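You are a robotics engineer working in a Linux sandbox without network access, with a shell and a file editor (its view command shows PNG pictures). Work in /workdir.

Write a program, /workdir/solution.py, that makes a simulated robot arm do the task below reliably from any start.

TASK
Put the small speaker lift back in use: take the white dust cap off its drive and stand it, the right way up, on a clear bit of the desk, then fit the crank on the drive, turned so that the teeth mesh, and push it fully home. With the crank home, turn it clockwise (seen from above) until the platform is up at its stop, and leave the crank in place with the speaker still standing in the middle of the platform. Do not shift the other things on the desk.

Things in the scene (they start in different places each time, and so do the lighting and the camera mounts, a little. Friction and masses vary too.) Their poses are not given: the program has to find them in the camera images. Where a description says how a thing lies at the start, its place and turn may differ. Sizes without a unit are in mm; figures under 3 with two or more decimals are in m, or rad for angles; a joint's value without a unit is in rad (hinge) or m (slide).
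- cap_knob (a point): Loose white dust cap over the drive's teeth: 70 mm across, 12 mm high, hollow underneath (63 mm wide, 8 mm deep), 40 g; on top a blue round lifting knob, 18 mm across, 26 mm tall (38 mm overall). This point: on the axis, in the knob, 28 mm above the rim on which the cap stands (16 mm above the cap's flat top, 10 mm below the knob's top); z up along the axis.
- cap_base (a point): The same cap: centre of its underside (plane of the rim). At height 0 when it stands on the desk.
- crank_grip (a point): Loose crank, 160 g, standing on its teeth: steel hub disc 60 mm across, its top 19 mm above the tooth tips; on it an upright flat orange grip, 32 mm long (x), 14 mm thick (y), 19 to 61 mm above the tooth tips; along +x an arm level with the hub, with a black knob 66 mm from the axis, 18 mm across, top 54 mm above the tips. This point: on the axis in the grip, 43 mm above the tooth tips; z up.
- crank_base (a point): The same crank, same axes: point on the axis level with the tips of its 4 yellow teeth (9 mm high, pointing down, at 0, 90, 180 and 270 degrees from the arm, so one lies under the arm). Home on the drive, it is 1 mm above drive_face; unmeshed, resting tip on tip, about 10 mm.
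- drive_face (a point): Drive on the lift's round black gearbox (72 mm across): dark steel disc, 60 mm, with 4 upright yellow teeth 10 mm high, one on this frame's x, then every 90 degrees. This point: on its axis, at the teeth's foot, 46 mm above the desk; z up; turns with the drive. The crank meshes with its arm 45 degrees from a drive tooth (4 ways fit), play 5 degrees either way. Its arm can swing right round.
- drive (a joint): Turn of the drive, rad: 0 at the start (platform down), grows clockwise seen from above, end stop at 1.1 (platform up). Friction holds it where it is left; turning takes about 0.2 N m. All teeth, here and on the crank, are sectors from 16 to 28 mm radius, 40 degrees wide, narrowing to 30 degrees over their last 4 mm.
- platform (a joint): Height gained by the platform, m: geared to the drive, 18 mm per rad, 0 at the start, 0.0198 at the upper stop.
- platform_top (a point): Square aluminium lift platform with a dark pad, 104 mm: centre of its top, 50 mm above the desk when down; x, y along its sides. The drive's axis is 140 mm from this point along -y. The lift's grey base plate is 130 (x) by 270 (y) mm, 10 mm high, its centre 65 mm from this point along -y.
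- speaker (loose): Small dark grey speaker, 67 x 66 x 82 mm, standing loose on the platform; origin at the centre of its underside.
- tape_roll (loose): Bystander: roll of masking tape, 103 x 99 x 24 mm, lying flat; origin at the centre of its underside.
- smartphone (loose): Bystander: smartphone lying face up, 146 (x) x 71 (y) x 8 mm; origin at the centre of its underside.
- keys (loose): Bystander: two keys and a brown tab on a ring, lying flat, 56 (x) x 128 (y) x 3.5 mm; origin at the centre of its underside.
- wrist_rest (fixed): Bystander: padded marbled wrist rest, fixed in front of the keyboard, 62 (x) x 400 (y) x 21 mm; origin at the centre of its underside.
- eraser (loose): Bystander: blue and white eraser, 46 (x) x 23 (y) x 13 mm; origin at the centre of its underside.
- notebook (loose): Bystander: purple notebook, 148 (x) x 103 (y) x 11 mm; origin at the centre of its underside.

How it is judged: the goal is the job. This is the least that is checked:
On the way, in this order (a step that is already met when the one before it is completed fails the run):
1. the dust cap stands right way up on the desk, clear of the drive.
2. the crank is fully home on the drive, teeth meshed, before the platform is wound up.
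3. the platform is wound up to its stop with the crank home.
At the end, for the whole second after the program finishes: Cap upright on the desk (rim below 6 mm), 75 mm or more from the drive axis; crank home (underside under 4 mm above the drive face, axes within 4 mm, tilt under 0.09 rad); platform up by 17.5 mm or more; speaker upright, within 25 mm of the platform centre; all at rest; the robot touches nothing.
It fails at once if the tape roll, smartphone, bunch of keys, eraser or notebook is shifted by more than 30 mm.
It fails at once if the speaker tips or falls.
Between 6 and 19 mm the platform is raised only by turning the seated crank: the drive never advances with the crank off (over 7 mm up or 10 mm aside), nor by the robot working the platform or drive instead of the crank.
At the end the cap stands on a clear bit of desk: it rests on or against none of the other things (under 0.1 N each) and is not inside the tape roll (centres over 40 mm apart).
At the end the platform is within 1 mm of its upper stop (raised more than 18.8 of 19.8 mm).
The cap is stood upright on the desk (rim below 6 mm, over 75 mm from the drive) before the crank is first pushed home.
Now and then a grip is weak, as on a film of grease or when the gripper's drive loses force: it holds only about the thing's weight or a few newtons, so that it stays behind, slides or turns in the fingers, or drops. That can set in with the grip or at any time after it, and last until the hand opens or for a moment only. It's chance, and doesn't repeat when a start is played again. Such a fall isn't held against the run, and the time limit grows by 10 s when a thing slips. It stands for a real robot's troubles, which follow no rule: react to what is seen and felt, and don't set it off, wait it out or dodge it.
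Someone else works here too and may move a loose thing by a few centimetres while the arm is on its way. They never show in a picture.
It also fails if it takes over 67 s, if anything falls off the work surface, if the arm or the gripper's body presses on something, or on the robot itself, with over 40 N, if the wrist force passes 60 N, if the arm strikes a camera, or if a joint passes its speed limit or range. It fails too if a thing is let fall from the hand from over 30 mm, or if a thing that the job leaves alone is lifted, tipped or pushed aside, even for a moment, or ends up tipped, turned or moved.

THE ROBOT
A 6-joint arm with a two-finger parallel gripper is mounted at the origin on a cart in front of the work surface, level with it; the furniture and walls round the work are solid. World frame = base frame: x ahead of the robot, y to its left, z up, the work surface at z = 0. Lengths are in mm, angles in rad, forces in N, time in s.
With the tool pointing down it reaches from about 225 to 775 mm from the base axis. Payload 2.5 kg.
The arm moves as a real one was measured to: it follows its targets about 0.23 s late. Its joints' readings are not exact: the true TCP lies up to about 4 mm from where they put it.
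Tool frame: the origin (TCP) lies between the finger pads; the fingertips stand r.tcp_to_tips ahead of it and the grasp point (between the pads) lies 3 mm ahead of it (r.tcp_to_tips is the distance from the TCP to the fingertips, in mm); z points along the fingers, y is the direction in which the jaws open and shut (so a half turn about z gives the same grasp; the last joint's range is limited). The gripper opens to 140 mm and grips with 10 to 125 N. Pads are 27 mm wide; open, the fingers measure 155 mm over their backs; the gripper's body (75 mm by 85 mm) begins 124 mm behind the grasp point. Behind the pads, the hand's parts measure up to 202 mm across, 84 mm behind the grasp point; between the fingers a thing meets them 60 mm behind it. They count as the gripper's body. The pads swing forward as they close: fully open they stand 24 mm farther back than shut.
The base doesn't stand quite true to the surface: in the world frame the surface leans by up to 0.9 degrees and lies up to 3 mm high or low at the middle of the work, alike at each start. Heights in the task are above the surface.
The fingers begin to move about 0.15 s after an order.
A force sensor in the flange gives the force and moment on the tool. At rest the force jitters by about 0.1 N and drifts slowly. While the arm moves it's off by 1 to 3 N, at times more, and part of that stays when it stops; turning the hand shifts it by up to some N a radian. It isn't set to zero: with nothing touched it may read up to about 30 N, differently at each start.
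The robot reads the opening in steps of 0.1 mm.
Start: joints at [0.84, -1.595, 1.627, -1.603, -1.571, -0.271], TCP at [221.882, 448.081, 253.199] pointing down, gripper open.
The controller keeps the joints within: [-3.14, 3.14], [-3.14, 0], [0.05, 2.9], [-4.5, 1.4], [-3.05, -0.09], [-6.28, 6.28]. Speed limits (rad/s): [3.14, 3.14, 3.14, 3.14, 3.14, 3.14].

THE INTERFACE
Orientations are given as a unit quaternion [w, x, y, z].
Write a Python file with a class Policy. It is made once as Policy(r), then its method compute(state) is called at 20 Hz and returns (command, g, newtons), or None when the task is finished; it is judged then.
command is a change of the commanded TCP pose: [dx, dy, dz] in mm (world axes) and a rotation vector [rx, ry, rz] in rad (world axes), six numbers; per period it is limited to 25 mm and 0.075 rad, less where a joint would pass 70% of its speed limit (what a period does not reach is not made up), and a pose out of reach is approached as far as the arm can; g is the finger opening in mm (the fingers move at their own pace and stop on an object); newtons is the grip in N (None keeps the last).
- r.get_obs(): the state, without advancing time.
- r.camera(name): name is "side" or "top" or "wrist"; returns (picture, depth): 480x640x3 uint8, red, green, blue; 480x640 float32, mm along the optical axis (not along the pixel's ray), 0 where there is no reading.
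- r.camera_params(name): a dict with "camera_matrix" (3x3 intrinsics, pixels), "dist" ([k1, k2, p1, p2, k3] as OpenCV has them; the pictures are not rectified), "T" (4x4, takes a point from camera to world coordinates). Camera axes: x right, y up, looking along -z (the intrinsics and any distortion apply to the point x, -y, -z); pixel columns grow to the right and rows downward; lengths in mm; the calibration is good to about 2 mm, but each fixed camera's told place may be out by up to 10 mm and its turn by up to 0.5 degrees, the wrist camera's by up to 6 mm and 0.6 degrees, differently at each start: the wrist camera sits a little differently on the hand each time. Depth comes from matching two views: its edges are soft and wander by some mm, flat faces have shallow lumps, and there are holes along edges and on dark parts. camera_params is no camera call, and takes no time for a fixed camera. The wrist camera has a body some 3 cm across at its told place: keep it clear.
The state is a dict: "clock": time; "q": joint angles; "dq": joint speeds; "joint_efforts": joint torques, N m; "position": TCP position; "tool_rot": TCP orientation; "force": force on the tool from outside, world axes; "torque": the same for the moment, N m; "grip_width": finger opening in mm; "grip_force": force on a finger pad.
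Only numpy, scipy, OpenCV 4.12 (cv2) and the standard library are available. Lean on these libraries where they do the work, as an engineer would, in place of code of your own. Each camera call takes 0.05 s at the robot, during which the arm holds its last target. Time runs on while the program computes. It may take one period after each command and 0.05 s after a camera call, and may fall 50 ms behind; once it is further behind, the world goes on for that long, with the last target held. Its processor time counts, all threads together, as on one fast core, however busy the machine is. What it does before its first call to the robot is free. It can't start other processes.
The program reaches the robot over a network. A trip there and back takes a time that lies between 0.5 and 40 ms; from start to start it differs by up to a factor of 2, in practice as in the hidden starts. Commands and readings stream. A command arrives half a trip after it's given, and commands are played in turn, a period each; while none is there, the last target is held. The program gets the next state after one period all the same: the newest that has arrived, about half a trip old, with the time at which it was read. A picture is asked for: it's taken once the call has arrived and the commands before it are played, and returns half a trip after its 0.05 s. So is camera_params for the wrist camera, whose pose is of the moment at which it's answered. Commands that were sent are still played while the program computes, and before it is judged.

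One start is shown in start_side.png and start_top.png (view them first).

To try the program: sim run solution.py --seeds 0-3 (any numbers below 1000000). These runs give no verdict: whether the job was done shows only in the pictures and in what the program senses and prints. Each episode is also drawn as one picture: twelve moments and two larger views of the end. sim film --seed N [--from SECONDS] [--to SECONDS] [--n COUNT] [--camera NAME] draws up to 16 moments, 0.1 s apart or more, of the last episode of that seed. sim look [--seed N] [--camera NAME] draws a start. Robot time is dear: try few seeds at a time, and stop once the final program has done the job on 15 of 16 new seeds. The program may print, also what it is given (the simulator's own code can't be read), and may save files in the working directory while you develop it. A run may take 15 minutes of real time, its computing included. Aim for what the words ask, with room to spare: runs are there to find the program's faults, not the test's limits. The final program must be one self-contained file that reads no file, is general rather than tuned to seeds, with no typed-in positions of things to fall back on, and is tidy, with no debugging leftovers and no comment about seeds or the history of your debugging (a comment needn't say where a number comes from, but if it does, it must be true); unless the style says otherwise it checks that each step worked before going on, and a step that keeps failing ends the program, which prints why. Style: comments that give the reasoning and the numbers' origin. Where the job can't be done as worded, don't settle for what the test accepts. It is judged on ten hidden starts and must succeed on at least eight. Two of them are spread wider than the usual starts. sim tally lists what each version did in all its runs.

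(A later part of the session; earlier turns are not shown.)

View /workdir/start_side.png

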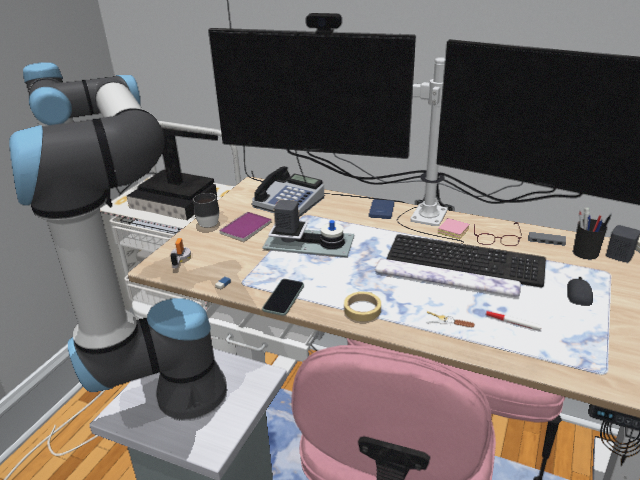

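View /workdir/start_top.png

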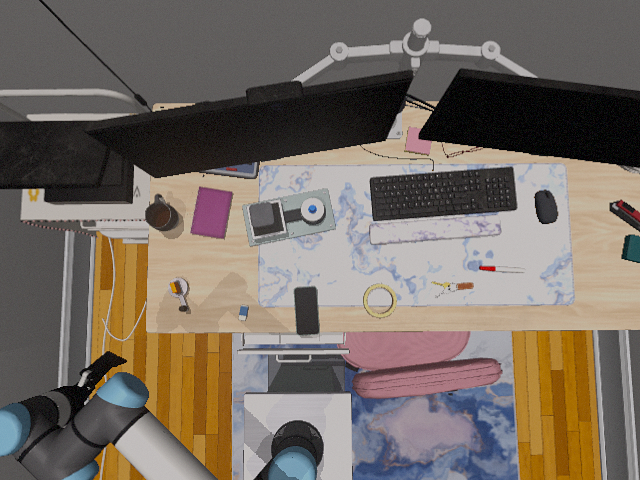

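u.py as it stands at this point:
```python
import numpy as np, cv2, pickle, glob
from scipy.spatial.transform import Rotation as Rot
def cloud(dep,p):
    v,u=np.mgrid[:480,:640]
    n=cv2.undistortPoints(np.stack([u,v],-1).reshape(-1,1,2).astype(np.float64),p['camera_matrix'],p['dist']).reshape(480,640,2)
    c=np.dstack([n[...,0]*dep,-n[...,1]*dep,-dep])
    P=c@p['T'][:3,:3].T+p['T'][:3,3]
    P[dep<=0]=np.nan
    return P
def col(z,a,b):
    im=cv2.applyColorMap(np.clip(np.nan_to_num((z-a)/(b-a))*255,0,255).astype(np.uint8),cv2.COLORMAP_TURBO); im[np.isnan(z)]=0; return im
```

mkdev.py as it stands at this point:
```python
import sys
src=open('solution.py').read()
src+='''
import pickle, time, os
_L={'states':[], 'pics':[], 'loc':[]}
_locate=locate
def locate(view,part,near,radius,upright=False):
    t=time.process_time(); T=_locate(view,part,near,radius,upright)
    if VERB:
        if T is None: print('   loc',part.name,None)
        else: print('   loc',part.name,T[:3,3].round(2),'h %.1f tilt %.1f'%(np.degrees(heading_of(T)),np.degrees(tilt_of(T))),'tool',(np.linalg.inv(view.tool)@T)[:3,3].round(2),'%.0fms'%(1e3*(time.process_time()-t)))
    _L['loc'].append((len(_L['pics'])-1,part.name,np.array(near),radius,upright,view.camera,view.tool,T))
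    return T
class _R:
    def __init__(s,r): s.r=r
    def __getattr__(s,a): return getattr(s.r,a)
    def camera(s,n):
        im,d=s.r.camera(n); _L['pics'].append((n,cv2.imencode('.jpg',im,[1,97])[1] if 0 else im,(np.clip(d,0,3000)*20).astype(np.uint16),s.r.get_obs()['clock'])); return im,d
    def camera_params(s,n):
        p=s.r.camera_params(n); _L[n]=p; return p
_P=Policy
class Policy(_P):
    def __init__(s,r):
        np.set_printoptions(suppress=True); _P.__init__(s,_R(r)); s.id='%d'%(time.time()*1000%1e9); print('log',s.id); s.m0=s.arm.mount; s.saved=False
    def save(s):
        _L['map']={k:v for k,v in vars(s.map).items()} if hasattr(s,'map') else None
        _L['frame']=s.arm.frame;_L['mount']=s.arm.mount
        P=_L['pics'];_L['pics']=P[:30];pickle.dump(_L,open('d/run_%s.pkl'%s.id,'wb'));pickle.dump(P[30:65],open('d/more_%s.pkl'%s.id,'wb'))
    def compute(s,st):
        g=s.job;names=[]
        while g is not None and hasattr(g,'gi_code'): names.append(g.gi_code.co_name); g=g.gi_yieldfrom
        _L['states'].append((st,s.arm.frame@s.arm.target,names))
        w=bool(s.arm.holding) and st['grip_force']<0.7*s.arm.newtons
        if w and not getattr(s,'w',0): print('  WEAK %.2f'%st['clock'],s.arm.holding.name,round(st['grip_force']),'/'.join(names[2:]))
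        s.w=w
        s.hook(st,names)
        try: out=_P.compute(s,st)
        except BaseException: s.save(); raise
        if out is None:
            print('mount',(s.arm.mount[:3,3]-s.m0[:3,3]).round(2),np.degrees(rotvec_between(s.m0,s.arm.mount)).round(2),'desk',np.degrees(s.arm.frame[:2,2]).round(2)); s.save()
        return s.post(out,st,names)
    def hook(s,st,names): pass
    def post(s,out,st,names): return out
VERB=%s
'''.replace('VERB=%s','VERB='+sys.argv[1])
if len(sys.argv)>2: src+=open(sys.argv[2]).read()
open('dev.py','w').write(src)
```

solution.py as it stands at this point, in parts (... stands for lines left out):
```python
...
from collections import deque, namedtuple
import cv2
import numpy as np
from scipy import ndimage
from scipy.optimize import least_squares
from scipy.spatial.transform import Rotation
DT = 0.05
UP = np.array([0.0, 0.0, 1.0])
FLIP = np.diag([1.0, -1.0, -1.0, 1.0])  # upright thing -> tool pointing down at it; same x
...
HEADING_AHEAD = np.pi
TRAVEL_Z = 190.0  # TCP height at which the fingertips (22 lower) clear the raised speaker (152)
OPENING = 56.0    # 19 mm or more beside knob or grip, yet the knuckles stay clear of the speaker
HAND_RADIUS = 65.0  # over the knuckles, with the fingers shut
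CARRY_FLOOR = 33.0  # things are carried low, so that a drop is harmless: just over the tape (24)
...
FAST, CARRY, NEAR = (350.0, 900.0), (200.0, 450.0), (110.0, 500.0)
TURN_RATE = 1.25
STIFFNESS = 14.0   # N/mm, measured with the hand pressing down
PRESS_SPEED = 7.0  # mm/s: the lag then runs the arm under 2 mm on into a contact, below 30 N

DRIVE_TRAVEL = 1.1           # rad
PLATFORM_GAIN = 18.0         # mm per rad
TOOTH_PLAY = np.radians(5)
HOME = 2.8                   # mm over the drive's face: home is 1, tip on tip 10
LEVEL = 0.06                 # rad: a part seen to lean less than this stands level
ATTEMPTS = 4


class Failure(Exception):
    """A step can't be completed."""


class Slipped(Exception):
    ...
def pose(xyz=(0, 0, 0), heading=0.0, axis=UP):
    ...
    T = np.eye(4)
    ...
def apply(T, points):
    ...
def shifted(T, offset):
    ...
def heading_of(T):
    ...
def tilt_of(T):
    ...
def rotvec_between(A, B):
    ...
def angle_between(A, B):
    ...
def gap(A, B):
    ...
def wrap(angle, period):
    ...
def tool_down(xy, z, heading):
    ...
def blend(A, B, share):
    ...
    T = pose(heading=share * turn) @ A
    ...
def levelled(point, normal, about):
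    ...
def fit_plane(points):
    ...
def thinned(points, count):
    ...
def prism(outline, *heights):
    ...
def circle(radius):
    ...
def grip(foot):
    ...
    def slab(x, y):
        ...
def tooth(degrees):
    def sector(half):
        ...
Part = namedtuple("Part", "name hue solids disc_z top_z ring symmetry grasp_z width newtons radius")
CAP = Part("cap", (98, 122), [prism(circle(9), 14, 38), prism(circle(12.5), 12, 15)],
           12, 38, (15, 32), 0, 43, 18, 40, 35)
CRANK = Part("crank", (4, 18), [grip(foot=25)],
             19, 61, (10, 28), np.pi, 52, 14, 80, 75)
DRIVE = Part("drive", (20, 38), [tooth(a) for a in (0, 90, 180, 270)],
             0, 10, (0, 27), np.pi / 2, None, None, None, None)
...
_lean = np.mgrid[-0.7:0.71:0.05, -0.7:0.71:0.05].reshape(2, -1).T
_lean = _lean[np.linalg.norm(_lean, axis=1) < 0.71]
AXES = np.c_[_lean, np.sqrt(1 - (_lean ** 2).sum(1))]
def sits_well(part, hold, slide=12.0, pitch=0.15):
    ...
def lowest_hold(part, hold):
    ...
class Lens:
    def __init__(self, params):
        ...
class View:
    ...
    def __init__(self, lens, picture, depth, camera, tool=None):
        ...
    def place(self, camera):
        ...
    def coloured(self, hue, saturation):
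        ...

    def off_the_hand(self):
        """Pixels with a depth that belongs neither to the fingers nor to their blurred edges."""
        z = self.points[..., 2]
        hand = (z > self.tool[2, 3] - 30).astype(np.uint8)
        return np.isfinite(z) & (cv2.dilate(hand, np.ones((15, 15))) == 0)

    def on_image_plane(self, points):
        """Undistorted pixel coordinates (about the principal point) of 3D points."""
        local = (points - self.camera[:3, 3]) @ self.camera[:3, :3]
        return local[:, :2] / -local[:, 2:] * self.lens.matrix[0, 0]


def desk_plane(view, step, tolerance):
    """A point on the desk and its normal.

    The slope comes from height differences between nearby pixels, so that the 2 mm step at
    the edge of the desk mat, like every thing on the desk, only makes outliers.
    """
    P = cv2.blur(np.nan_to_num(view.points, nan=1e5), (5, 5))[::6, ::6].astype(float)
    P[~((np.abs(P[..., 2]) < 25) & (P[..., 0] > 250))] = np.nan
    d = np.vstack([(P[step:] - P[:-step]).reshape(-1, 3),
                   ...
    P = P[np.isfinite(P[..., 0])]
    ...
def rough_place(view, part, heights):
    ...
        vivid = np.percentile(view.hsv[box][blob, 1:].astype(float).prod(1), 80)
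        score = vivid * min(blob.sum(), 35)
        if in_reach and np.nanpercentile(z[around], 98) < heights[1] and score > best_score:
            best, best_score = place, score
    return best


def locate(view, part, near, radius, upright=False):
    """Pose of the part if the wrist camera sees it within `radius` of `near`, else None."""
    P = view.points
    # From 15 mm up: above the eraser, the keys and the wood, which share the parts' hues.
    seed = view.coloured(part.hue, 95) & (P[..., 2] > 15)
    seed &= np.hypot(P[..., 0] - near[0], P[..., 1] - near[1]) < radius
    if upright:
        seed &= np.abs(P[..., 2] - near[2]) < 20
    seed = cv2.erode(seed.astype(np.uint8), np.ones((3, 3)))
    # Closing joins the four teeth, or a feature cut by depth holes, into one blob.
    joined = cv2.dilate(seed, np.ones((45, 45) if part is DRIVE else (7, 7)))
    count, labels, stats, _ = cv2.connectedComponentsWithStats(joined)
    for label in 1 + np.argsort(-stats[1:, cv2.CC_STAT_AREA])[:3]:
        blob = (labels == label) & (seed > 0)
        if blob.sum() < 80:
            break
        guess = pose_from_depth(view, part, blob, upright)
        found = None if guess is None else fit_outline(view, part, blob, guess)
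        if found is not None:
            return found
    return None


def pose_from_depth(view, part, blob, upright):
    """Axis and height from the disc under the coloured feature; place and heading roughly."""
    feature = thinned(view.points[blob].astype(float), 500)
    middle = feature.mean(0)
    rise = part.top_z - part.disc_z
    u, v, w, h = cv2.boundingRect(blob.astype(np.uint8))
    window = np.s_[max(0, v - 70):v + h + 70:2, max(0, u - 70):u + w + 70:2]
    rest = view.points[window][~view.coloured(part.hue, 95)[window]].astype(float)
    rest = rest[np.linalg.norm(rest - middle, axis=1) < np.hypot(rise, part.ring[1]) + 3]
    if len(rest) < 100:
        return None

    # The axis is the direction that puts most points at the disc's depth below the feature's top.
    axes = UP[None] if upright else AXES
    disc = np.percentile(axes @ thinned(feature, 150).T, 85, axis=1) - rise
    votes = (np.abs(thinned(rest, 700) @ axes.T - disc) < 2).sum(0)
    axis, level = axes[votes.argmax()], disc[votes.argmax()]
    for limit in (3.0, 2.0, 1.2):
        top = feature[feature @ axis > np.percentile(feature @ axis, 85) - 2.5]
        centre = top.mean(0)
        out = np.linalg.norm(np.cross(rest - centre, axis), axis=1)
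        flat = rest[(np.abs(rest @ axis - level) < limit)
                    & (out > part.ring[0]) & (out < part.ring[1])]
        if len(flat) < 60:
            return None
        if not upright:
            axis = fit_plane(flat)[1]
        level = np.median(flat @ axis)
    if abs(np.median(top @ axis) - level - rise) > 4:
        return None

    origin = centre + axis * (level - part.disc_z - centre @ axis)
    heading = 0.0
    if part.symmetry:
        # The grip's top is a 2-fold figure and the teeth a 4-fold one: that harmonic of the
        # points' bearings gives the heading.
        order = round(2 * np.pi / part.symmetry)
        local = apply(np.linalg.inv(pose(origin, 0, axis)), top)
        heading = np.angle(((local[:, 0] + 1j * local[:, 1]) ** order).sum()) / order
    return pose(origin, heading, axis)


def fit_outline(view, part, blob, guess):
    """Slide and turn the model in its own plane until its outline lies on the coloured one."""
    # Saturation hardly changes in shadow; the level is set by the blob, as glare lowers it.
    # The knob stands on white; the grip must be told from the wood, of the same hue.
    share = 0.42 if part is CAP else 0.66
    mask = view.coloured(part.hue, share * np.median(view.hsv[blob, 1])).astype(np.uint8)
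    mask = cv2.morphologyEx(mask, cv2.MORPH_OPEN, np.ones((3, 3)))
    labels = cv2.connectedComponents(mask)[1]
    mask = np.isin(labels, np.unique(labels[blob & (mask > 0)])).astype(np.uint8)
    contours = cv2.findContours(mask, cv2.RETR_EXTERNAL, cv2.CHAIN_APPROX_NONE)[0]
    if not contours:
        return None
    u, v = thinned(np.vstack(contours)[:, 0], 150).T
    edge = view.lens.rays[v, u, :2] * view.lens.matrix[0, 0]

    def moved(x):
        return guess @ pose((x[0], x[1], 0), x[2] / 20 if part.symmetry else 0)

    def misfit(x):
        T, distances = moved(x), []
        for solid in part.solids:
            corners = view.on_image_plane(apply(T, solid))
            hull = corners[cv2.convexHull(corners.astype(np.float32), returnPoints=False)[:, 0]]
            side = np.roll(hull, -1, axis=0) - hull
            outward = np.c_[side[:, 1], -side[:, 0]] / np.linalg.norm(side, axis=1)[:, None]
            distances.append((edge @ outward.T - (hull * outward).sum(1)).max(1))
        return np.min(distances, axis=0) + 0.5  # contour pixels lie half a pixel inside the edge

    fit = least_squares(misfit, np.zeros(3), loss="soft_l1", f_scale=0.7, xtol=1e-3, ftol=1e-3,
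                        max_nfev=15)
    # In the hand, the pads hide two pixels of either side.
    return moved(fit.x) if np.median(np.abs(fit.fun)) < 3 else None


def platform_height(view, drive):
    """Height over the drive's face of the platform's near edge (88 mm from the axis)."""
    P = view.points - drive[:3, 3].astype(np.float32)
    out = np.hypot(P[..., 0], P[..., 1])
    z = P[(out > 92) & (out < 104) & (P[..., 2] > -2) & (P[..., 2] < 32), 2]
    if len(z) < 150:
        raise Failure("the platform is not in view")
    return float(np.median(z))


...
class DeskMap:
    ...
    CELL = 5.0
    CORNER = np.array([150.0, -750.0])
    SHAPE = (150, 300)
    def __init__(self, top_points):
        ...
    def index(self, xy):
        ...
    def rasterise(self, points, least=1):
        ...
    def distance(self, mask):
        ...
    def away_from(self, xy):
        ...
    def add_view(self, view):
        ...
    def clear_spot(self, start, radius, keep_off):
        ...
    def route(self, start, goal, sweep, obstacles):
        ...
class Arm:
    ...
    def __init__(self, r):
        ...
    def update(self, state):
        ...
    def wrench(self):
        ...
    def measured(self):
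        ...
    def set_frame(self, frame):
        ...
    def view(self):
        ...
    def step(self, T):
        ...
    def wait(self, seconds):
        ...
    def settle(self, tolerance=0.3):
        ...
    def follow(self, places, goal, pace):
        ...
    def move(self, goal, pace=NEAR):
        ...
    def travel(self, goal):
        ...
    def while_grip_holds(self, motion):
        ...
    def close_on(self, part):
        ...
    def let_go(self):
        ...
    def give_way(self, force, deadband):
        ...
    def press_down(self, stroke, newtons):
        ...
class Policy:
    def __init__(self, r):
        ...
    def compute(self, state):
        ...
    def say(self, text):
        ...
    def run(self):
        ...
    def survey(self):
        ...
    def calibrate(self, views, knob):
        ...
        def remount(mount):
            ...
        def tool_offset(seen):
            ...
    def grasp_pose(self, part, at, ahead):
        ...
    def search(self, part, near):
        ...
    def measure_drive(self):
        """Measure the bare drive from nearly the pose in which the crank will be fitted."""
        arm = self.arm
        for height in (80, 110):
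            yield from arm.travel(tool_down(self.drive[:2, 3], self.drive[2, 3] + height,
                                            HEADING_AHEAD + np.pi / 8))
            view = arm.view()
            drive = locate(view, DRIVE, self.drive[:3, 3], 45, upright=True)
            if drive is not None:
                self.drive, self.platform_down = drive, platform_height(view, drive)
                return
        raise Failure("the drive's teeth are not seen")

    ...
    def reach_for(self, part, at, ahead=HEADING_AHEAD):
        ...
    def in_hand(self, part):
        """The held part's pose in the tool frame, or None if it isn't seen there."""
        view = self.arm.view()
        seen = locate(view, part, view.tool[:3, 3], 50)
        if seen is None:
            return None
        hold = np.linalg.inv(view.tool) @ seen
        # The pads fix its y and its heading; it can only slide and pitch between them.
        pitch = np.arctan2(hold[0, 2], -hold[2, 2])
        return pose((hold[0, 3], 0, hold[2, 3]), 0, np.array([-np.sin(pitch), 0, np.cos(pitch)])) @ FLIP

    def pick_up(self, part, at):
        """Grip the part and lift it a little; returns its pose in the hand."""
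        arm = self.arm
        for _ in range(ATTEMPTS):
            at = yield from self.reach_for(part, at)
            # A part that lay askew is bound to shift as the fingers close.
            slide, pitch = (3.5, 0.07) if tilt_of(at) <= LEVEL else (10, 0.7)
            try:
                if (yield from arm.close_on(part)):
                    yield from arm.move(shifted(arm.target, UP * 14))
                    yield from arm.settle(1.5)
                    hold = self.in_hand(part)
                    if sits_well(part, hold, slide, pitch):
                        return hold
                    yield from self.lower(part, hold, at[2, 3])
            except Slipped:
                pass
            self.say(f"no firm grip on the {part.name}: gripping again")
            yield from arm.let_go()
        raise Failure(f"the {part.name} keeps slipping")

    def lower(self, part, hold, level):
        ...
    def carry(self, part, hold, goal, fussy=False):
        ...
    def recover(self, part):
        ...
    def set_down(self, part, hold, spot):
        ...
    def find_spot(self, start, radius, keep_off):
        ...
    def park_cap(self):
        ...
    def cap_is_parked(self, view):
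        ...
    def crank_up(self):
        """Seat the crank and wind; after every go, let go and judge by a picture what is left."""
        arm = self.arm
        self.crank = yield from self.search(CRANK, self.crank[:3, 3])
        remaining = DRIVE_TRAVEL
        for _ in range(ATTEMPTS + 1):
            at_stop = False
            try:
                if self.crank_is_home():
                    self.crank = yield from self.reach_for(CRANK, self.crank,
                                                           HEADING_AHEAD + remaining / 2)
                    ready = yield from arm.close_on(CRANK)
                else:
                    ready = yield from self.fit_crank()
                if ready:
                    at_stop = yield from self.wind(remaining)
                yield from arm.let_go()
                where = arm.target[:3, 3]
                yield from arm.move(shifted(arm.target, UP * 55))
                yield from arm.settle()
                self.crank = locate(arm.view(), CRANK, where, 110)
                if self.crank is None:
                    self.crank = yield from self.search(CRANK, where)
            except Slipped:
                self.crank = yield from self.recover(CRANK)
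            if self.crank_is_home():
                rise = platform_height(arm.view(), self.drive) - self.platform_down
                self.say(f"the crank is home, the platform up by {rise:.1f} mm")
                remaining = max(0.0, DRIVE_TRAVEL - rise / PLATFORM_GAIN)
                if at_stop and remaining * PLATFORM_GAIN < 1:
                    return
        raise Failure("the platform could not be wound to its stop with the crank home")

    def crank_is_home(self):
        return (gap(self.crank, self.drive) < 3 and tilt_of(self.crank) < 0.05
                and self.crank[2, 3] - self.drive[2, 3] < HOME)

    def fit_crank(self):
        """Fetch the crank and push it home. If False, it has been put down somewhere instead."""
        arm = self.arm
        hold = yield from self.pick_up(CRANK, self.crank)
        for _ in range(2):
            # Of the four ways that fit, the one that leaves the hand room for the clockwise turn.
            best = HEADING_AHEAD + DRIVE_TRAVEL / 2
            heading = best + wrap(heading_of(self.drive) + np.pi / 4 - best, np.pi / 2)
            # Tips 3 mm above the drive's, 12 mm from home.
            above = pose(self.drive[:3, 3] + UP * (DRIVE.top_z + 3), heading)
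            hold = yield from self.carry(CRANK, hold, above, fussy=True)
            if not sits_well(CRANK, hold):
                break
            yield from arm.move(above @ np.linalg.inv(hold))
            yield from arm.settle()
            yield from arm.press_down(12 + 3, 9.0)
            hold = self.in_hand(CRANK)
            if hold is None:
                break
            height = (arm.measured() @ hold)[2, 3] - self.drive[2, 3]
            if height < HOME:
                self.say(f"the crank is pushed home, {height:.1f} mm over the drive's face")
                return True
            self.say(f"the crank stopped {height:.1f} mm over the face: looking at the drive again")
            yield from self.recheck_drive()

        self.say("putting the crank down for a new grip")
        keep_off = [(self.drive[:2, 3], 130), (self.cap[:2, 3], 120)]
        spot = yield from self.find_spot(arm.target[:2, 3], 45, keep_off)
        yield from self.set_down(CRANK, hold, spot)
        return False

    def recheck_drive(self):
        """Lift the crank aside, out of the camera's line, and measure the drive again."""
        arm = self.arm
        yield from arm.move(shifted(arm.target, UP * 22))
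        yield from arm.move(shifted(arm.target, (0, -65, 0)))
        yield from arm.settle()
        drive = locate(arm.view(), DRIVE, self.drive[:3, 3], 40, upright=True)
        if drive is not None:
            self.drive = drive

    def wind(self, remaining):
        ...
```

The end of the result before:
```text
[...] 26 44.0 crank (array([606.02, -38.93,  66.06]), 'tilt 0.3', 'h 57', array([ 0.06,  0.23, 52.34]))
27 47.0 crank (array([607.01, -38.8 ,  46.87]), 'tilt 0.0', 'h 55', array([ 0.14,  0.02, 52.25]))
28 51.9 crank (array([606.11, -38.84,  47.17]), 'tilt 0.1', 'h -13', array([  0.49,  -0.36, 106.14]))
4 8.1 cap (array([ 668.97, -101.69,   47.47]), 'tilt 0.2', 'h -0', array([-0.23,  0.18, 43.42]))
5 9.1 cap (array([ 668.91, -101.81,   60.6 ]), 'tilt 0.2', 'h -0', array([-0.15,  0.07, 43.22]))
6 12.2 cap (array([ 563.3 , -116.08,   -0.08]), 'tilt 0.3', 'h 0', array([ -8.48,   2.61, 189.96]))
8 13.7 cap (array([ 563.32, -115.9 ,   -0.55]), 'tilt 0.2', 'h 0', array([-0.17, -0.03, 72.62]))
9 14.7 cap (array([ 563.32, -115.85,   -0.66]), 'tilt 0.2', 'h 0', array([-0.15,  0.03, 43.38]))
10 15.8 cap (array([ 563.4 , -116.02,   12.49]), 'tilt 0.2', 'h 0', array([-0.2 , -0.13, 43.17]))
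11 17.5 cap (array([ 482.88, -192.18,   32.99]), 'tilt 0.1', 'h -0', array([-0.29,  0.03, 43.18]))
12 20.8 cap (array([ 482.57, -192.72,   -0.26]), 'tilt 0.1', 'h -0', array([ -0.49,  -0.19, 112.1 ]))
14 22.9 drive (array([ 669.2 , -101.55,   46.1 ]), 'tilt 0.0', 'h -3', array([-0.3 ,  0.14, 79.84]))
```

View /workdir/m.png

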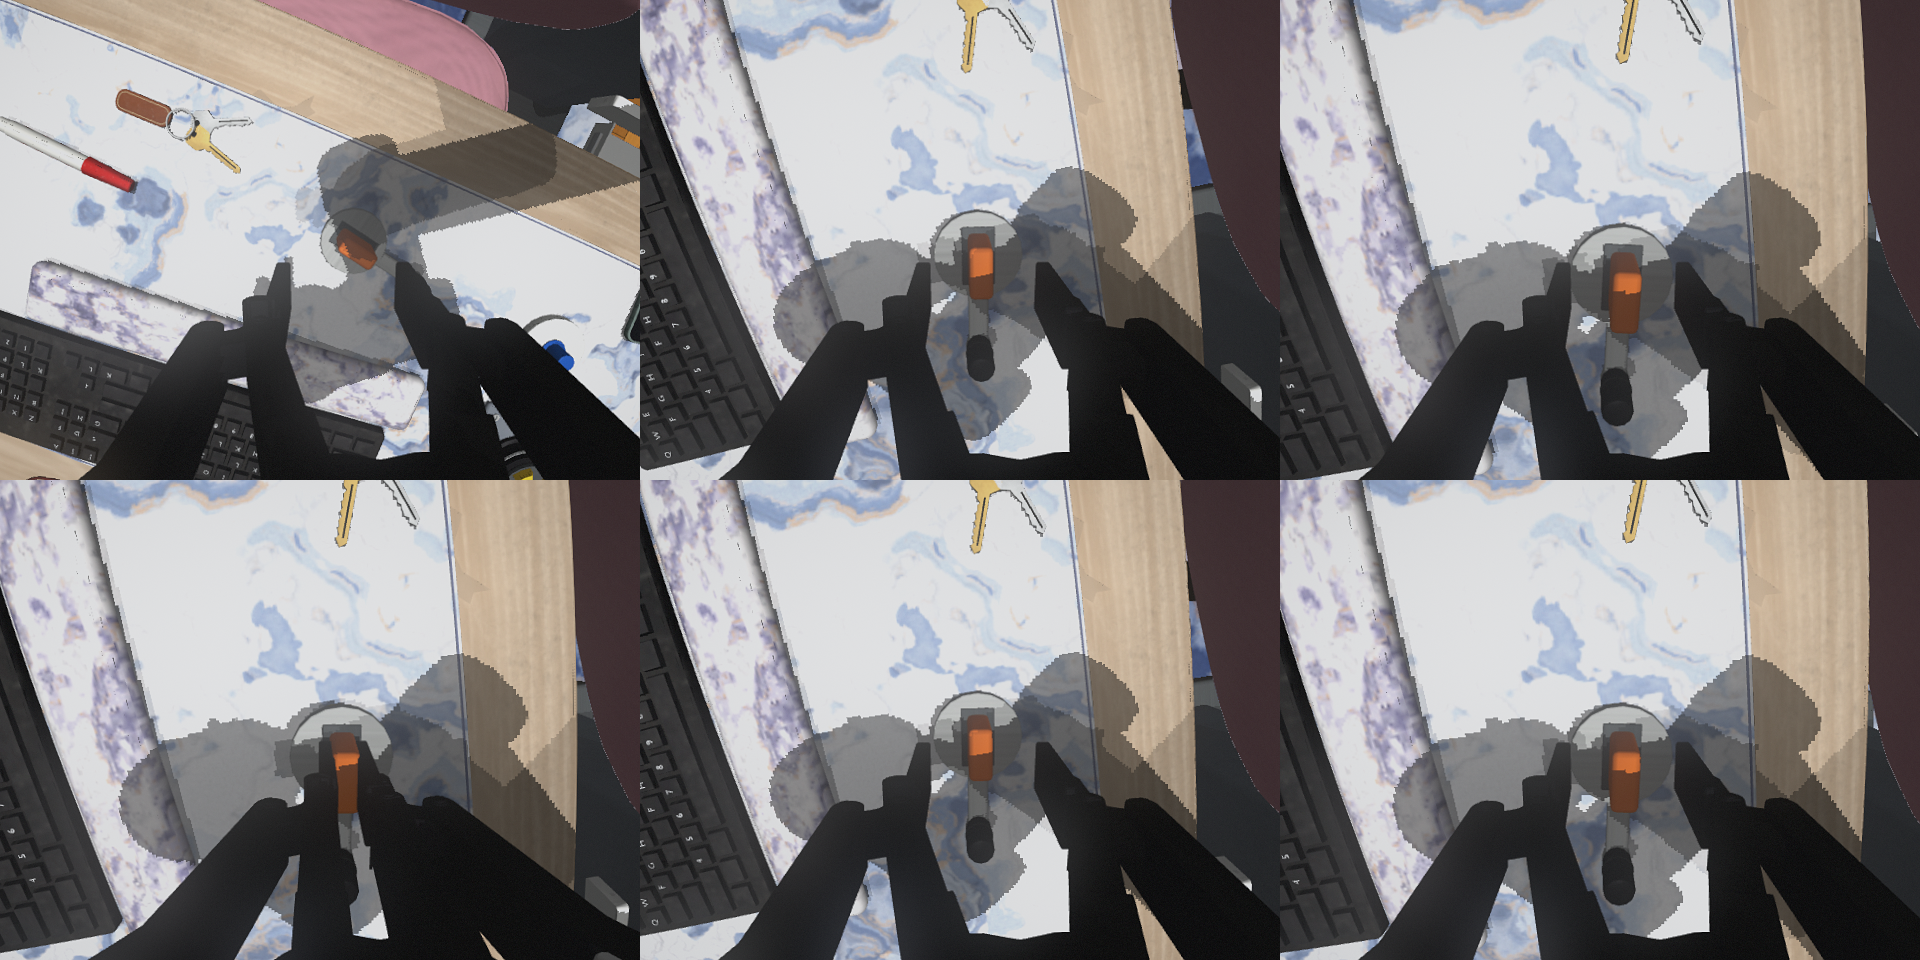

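```bash
cd /workdir; python3 - <<'E'
s=open('solution.py').read()
def rep(a,b):
    global s
    assert s.count(a)==1,a
    s=s.replace(a,b)
rep('''def locate(view, part, near, radius, upright=False):
    """Pose of the part if the wrist camera sees it within `radius` of `near`, else None."""
''','''def locate(view, part, near, radius, held=False):
    """Pose of the part if the wrist camera sees it within `radius` of `near`, else None."""
''')
rep("    if upright:\n        seed &=","    if part is DRIVE:\n        seed &=")
rep('''        guess = pose_from_depth(view, part, blob, upright)
        found = None if guess is None else fit_outline(view, part, blob, guess)
''','''        guess = pose_from_depth(view, part, blob)
        found = None if guess is None else fit_outline(view, part, blob, guess, held)
''')
rep("def pose_from_depth(view, part, blob, upright):","def pose_from_depth(view, part, blob):")
rep("    axes = UP[None] if upright else AXES\n","    upright = part is DRIVE  # it is built square to the desk\n    axes = UP[None] if upright else AXES\n")
rep("def fit_outline(view, part, blob, guess):","def fit_outline(view, part, blob, guess, held):")
rep('''    u, v = thinned(np.vstack(contours)[:, 0], 150).T
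''','''    u, v = thinned(np.vstack(contours)[:, 0], 150).T
    if held:
        # The pads hide the sides, but they also fix the part's y and heading: it can only slide
        # and pitch between them. So only the ends of the outline are used, to find its x.
        ends = np.abs(u - (u.min() + u.max()) / 2) < 0.25 * np.ptp(u)
        u, v = u[ends], v[ends]
        hold = np.linalg.inv(view.tool) @ guess
        pitch = np.arctan2(hold[0, 2], -hold[2, 2])
        axis = np.array([-np.sin(pitch), 0, np.cos(pitch)])
        guess = view.tool @ pose((hold[0, 3], 0, hold[2, 3]), 0, axis) @ FLIP
    if len(u) < 8:
        return None
''')
rep('''    def moved(x):
        return guess @ pose((x[0], x[1], 0), x[2] / 20 if part.symmetry else 0)
''','''    def moved(free):
        x, y, arc = np.r_[free, 0, 0][:3]  # the turn as an arc at 20 mm, to be of like scale
        return guess @ pose((x, y, 0), arc / 20)
''')
rep('''    fit = least_squares(misfit, np.zeros(3), loss="soft_l1", f_scale=0.7, xtol=1e-3, ftol=1e-3,
                        max_nfev=15)
    # In the hand, the pads hide two pixels of either side.
''','''    start = np.zeros(1 if held else 3 if part.symmetry else 2)
    fit = least_squares(misfit, start, loss="soft_l1", f_scale=0.7, xtol=1e-3, ftol=1e-3, max_nfev=15)
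''')
s=s.replace(", upright=True)",")")
i=s.index("        seen = locate(view, part, view.tool[:3, 3], 50)");j=s.index("    def pick_up")
s=s[:i]+'''        seen = locate(view, part, view.tool[:3, 3], 50, held=True)
        return None if seen is None else np.linalg.inv(view.tool) @ seen

'''+s[j:]
rep('''            if not sits_well(CRANK, hold):
                break
''','''            if not sits_well(CRANK, hold):
                if hold is not None and self.is_home(arm.measured() @ hold):
                    return False  # it has slid down onto the drive and only needs a new grip
                break
''')
s=s.replace("self.crank_is_home()","self.is_home(self.crank)")
rep('''    def crank_is_home(self):
        return (gap(self.crank, self.drive) < 3 and tilt_of(self.crank) < 0.05
                and self.crank[2, 3] - self.drive[2, 3] < HOME)''','''    def is_home(self, crank):
        return (gap(crank, self.drive) < 3 and tilt_of(crank) < 0.05
                and crank[2, 3] - self.drive[2, 3] < HOME)''')
open('solution.py','w').write(s)
s=open('mkdev.py').read()
s=s.replace("radius,upright=False","radius,held=False").replace("radius,upright","radius,held")
open('mkdev.py','w').write(s)
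E
cat > rp.py <<'E'
from u import *
import solution as S
np.set_printoptions(suppress=True,precision=2,linewidth=220)
for f in sorted(glob.glob('d/run_*')):
    L=pickle.load(open(f,'rb'));L['pics']+=pickle.load(open(f.replace('run','more'),'rb'));lens=S.Lens(L['wrist'])
    def V(l): p=L['pics'][l[0]];return S.View(lens,p[1],p[2].astype(np.float32)/20,l[5],l[6])
    o=[]
    for l in L['loc']:
        if l[3]==50:
            T=S.locate(V(l),getattr(S,l[1].upper()),l[2],50,True)
            o.append((l[1][:2],None if l[7] is None else (np.linalg.inv(l[6])@l[7])[0,3].round(1),None if T is None else (np.linalg.inv(l[6])@T)[0,3].round(1)))
    print(f,' '.join(f'{a}:{b}>{c}' for a,b,c in o))
    d=[l for l in L['loc'] if l[1]=='drive'][0];e=L['loc'][-1];R=[]
    for l in (d,e):
        P=V(l).points-d[7][:3,3];out=np.hypot(P[...,0],P[...,1])
        z=P[(out>92)&(out<104)&(P[...,2]>-2)&(P[...,2]<32),2]
        s=P[(out>105)&(out<175)&(P[...,2]>78)&(P[...,2]<115)&(P[...,1]>50),2]
        h,b=np.histogram(z,np.arange(-2,32,.5));k=h.argmax()
        if len(z) and len(s): print('    ',len(z),np.percentile(z,[10,25,50,75,90]),len(s),np.percentile(s,[25,50,75]),l[7][2,3] if l[7] is not None else '')
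E
python3 rp.py
```

```text
d/run_220739269.pkl ca:0.2>0.2 ca:-0.0>-0.0 ca:0.3>0.3 ca:-0.2>-0.2 ca:-0.1>-0.1 cr:-0.2>-0.2 cr:-0.1>-0.2 cr:-0.2>-0.2
     1788 [1.71 2.32 2.99 3.66 4.26] 10245 [84.85 85.44 85.91] 46.21408653259277
     2198 [20.96 22.13 22.86 23.49 24.05] 14504 [102.82 105.12 105.75] 46.98242406012183
d/run_220739452.pkl ca:-0.2>-0.2 ca:-0.2>-0.2 ca:-0.3>-0.2 cr:0.1>0.1 cr:0.1>0.1 cr:0.3>0.3
     1646 [1.64 2.41 3.14 3.82 4.73] 6735 [84.48 85.12 85.63] 46.09775733947754
     2515 [20.93 22.15 22.86 23.56 24.17] 17033 [104.34 105.08 105.62] 46.784690336230376
d/run_220907962.pkl ca:-0.2>-0.1 ca:-0.1>-0.1 cr:-0.5>-0.5 cr:13.5>13.3 cr:13.4>13.3 cr:-0.3>-0.3 cr:-0.5>-0.5 cr:-0.1>-0.1
     932 [0.81 1.93 2.7  3.4  4.35] 1649 [85.2  85.88 86.45] 46.437551498413086
     2077 [20.93 22.15 22.95 23.62 24.22] 12907 [102.8  105.4  106.02] 47.35409599130401
d/run_220908216.pkl ca:-0.1>-0.1 ca:-0.1>-0.0 cr:-0.3>-0.4 cr:16.0>16.0 cr:15.5>15.5 cr:15.3>15.3
     2188 [ 2.25  3.03  4.23 14.66 24.46] 6423 [84.95 85.52 85.99] 45.98148727416992
     2208 [20.59 22.22 23.13 24.02 25.16] 12746 [104.55 105.39 105.91] 46.98007333970342
d/run_221041270.pkl ca:-0.1>-0.0 ca:-0.2>-0.2 cr:0.4>0.4 cr:0.3>0.3 cr:0.2>0.2 cr:-0.8>-0.8 cr:-0.7>-0.8 cr:-0.1>-0.1 cr:0.1>0.1 cr:0.1>0.2
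     1683 [1.74 2.42 3.14 3.86 4.43] 9358 [85.02 85.61 86.09] 46.34819412231445
     2481 [20.78 22.14 22.93 23.59 24.17] 16594 [104.32 105.39 105.97] 47.165312491382394
d/run_221198399.pkl ca:-0.2>-0.2 ca:-0.3>-0.2 cr:None>None cr:None>None cr:None>None cr:None>None
     1478 [1.72 2.42 3.11 3.77 4.4 ] 7142 [84.58 85.18 85.67] 45.909420013427734
```

```bash
cd /workdir; cat > t3.py <<'E'
from u import *
import solution as S
np.set_printoptions(suppress=True,precision=2,linewidth=220)
L=pickle.load(open('d/run_221198399.pkl','rb'));lens=S.Lens(L['wrist'])
l=[l for l in L['loc'] if l[0]==13][0];p=L['pics'][13];v=S.View(lens,p[1],p[2].astype(np.float32)/20,l[5],l[6])
pf=S.pose_from_depth
def p2(view,part,blob):
    g=pf(view,part,blob);print('  guess',blob.sum(),np.percentile(view.points[blob][:,2],[5,25,50,75,85,95]),None if g is None else g[:3,3:].T);return g
S.pose_from_depth=p2
print(S.locate(v,S.CRANK,l[2],50,True))
z=lambda a:cv2.resize(a[200:380,260:440],None,fx=3,fy=3,interpolation=0)
cv2.imwrite('m.png',np.hstack([z(p[1][...,::-1]),z(col(v.points[...,2],0,100)),z(cv2.applyColorMap(v.hsv[...,1],cv2.COLORMAP_TURBO)),z(np.dstack([v.coloured(S.CRANK.hue,95)*255]*3).astype(np.uint8))]))
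E
python3 t3.py
```

View /workdir/m.png

```text
  guess 1315 [52.68 71.25 72.62 73.31 73.63 74.72] [[ 489.4  -350.41   12.12]]
None
```

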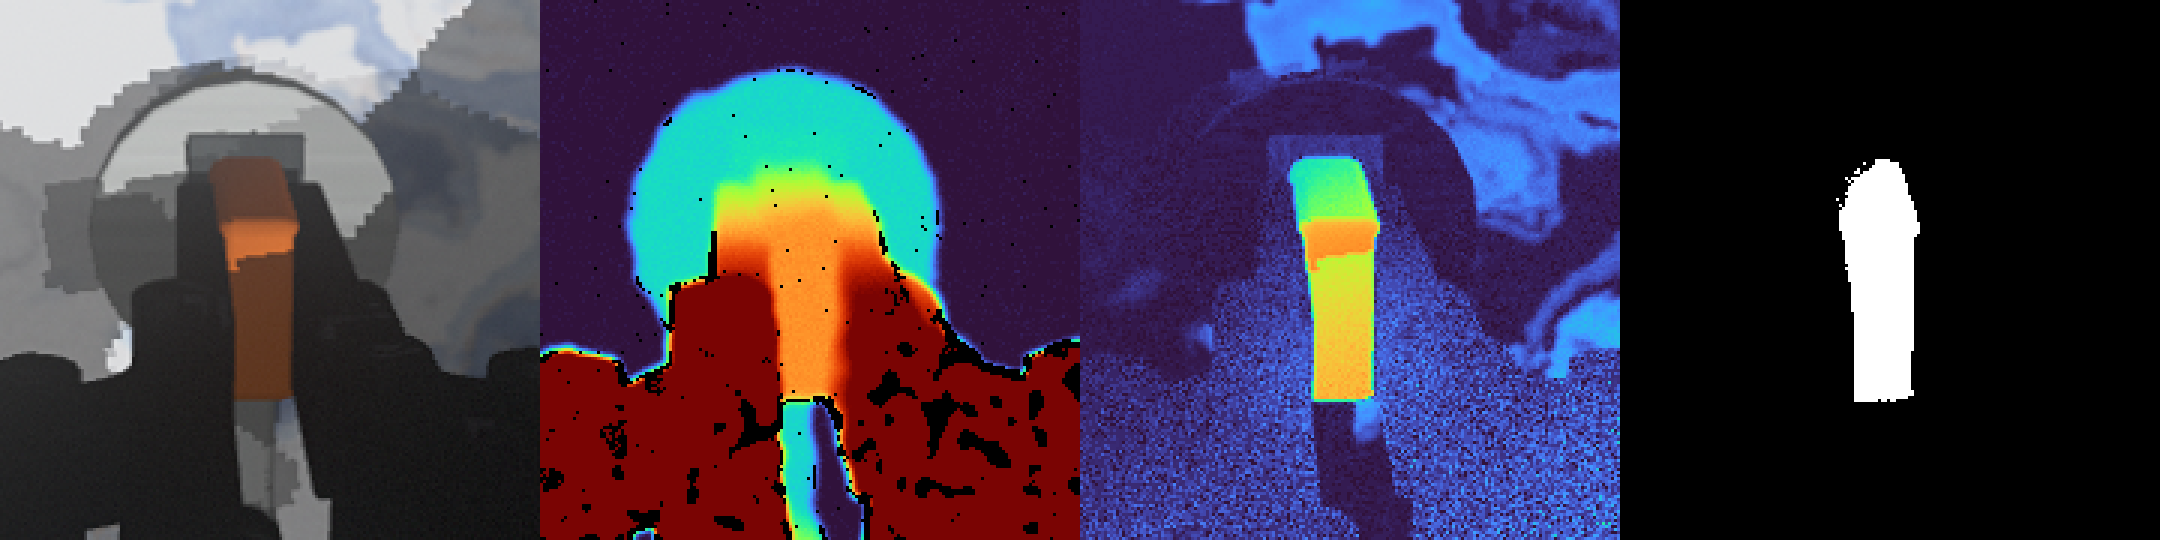

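```bash
cd /workdir; python3 - <<'E'
s=open('solution.py').read()
def rep(a,b):
    global s
    assert s.count(a)==1,a
    s=s.replace(a,b)
def between(a,b,new):
    global s
    i=s.index(a);j=s.index(b,i);s=s[:i]+new+s[j:]
between("    P = view.points\n    # From 15","def pose_from_depth",'''    P, saturation = view.points, view.hsv[..., 1]
    # From 15 mm up: above the eraser, the keys and the wood, which share the parts' hues.
    seed = view.coloured(part.hue, PALEST) & (P[..., 2] > 15)
    seed &= np.hypot(P[..., 0] - near[0], P[..., 1] - near[1]) < radius
    if part is DRIVE:
        seed &= np.abs(P[..., 2] - near[2]) < 20
    seed = cv2.erode(seed.astype(np.uint8), np.ones((3, 3)))
    # Dilating joins the four teeth, or a feature cut by depth holes, into one blob.
    labels = cv2.connectedComponents(cv2.dilate(seed, np.ones((45, 45) if part is DRIVE else (7, 7))))[1]
    seed = seed > 0
    vividness = np.bincount(labels[seed], (saturation[seed] - float(PALEST)) ** 2, minlength=1)
    for label in np.argsort(-vividness)[:4]:
        blob = (labels == label) & seed
        if blob.sum() < 80:
            continue
        # Wood at the blurred depth edges of tall things gets in too, but it is paler.
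        blob &= saturation > 0.66 * np.percentile(saturation[blob], 90)
        guess = pose_from_depth(view, part, blob)
        found = None if guess is None else fit_outline(view, part, blob, guess, held)
        if found is not None:
            return found
    return None


''')
rep("~view.coloured(part.hue, 95)[window]","~view.coloured(part.hue, PALEST)[window]")
between("    # Saturation hardly changes","    mask = cv2.morphologyEx",'''    # Saturation hardly changes in shadow, but glare lowers it, most on the shaded sides. Those
    # are seen against the grey or white disc, where a low threshold is safe; elsewhere the
    # feature must be told from wood of the same hue.
    level = np.median(view.hsv[blob, 1])
    rim = view.pixels(apply(guess, prism(circle(part.ring[1] - 2), part.disc_z)))
    on_disc = cv2.fillConvexPoly(np.zeros(blob.shape, np.uint8), rim, 1)
    mask = view.coloured(part.hue, 0.66 * level) | (view.coloured(part.hue, 0.42 * level) & on_disc)
''')
rep('''    def on_image_plane(self, points):
        """Undistorted pixel coordinates (about the principal point) of 3D points."""
        local = (points - self.camera[:3, 3]) @ self.camera[:3, :3]
        return local[:, :2] / -local[:, 2:] * self.lens.matrix[0, 0]
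''','''    def on_image_plane(self, points):
        """Undistorted image coordinates of 3D points: pixels from the principal point, y up."""
        local = (points - self.camera[:3, 3]) @ self.camera[:3, :3]
        return local[:, :2] / -local[:, 2:] * self.lens.matrix[0, 0]

    def pixels(self, points):
        local = (points - self.camera[:3, 3]) @ self.camera[:3, :3] * (1, -1, -1)
        found = cv2.projectPoints(local, np.zeros(3), np.zeros(3), self.lens.matrix, self.lens.dist)
        return found[0].round().astype(np.int32)
''')
rep("ATTEMPTS = 4\n","PALEST = 65                  # lowest saturation (of 255) at which a coloured feature is sought\nATTEMPTS = 4\n")
rep('''    return float(np.median(z))''','''    # The speaker's side may get into the ring, so take the densest layer.
    counts, edges = np.histogram(z, np.arange(-2, 33))
    return float(np.median(z[np.abs(z - edges[counts.argmax()] - 0.5) < 3]))''')
rep('''    return moved(fit.x) if np.median(np.abs(fit.fun)) < 3 else None''','''    if np.median(np.abs(fit.fun)) < 2.5:
        return moved(fit.x)
    return guess if held else None  # between the fingers it can't be anything else''')
open('solution.py','w').write(s)
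E
cat > rp.py <<'E'
from u import *
import solution as S
from multiprocessing import Pool
cv2.setNumThreads(1)
np.set_printoptions(suppress=True,precision=2,linewidth=220)
def job(f):
    L=pickle.load(open(f,'rb'));L['pics']+=pickle.load(open(f.replace('run','more'),'rb'));lens=S.Lens(L['wrist']);R=[]
    for l in L['loc']:
        p=L['pics'][l[0]];ref=l[7]
        for k,(g,o) in enumerate([(1,0),(.85,35),(1.35,0),(.6,0),(.75,55)]):
            v=S.View(lens,np.clip(p[1]*float(g)+o,0,255).astype(np.uint8),p[2].astype(np.float32)/20,l[5],l[6]);part=getattr(S,l[1].upper())
            T=S.locate(v,part,l[2],l[3],l[3]==50)
            if T is None: R.append((k,l[1],l[3]==50,np.nan,np.nan,f,l[0]));continue
            if ref is None: ref=T
            if l[3]==50: d=abs((np.linalg.inv(l[6])@T)[0,3]-(np.linalg.inv(l[6])@ref)[0,3]);h=0
            else: d=np.linalg.norm(T[:3,3]-ref[:3,3]);h=abs(np.degrees(S.wrap(S.heading_of(T)-S.heading_of(ref),part.symmetry))) if part.symmetry else 0
            R.append((k,l[1],l[3]==50,d,h,f,l[0]))
            if k==0: ref=T
    return R
R=sum(Pool(4).map(job,sorted(glob.glob('d/run_*'))),[])
for k in range(5):
  for n in ('cap','crank','drive'):
    for held in (0,1):
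      A=np.array([r[3:5] for r in R if r[:3]==(k,n,held)])
      if len(A): print(k,n,held,len(A),'none',np.isnan(A[:,0]).sum(),'med',np.nanmedian(A,0),'max',np.nanmax(A,0))
print([r for r in R if not r[3]<1.5][:30])
E
OMP_NUM_THREADS=1 python3 rp.py
```

```text
0 cap 0 46 none 0 med [0.03 0.  ] max [17.04  0.  ]
0 cap 1 16 none 0 med [0.02 0.  ] max [0.08 0.  ]
0 crank 0 39 none 0 med [0.18 0.46] max [1.03 2.16]
0 crank 1 28 none 0 med [0.09 0.  ] max [0.52 0.  ]
0 drive 0 6 none 0 med [0.07 0.07] max [0.12 0.18]
1 cap 0 46 none 0 med [0.02 0.  ] max [0.15 0.  ]
1 cap 1 16 none 0 med [0.01 0.  ] max [0.14 0.  ]
1 crank 0 39 none 0 med [0.11 0.18] max [0.53 3.17]
1 crank 1 28 none 0 med [0.03 0.  ] max [0.42 0.  ]
1 drive 0 6 none 0 med [0.05 0.05] max [0.13 0.14]
2 cap 0 46 none 0 med [0.01 0.  ] max [0.05 0.  ]
2 cap 1 16 none 0 med [0.01 0.  ] max [0.07 0.  ]
2 crank 0 39 none 0 med [0.01 0.01] max [0.23 0.15]
2 crank 1 28 none 0 med [0.01 0.  ] max [0.29 0.  ]
2 drive 0 6 none 0 med [0.03 0.04] max [0.04 0.07]
3 cap 0 46 none 0 med [0.01 0.  ] max [0.09 0.  ]
3 cap 1 16 none 0 med [0.08 0.  ] max [2.19 0.  ]
3 crank 0 39 none 0 med [0.1  0.23] max [0.5  0.91]
3 crank 1 28 none 0 med [0.06 0.  ] max [2.02 0.  ]
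3 drive 0 6 none 0 med [0.07 0.05] max [0.14 0.1 ]
4 cap 0 46 none 1 med [0.03 0.  ] max [0.19 0.  ]
4 cap 1 16 none 0 med [0.02 0.  ] max [0.14 0.  ]
4 crank 0 39 none 0 med [0.21 0.32] max [15.34 83.46]
4 crank 1 28 none 0 med [0.1 0. ] max [0.42 0.  ]
4 drive 0 6 none 0 med [0.09 0.11] max [0.14 0.15]
[(0, 'cap', False, np.float64(17.041275687955245), 0, 'd/run_220739269.pkl', 2), (0, 'cap', False, np.float64(8.800561809243165), 0, 'd/run_220739452.pkl', 2), (0, 'cap', False, np.float64(13.510607203274779), 0, 'd/run_220907962.pkl', 2), (0, 'cap', False, np.float64(9.602895690212767), 0, 'd/run_220908216.pkl', 2), (0, 'cap', False, np.float64(12.640891077754999), 0, 'd/run_221041270.pkl', 2), (0, 'cap', False, np.float64(1.608272848559483), 0, 'd/run_221198399.pkl', 2), (3, 'cap', True, np.float64(2.190538566068767), 0, 'd/run_221198399.pkl', 6), (4, 'cap', False, nan, nan, 'd/run_221198399.pkl', 7), (4, 'crank', False, np.float64(10.30756429004779), np.float64(4.673902191279944), 'd/run_221198399.pkl', 11), (4, 'crank', False, np.float64(12.196770791223845), np.float64(83.45699306693464), 'd/run_221198399.pkl', 12), (3, 'crank', True, np.float64(1.5172527644553497), 0, 'd/run_221198399.pkl', 13), (4, 'crank', False, np.float64(11.594038825680558), np.float64(4.231613335444904), 'd/run_221198399.pkl', 14), (4, 'crank', False, np.float64(11.947468749850243), np.float64(82.34717932262873), 'd/run_221198399.pkl', 15), (3, 'crank', True, np.float64(2.024676544955298), 0, 'd/run_221198399.pkl', 16), (4, 'crank', False, np.float64(12.124856495311237), np.float64(4.6591079700522275), 'd/run_221198399.pkl', 17), (4, 'crank', False, np.float64(15.160977880500834), np.float64(6.068878316028381), 'd/run_221198399.pkl', 18), (3, 'crank', True, np.float64(1.6607189537793374), 0, 'd/run_221198399.pkl', 19), (4, 'crank', False, np.float64(12.476518531030115), np.float64(4.687547362416505), 'd/run_221198399.pkl', 20), (4, 'crank', False, np.float64(15.335830680635407), np.float64(8.674960733492844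), 'd/run_221198399.pkl', 21)]
```

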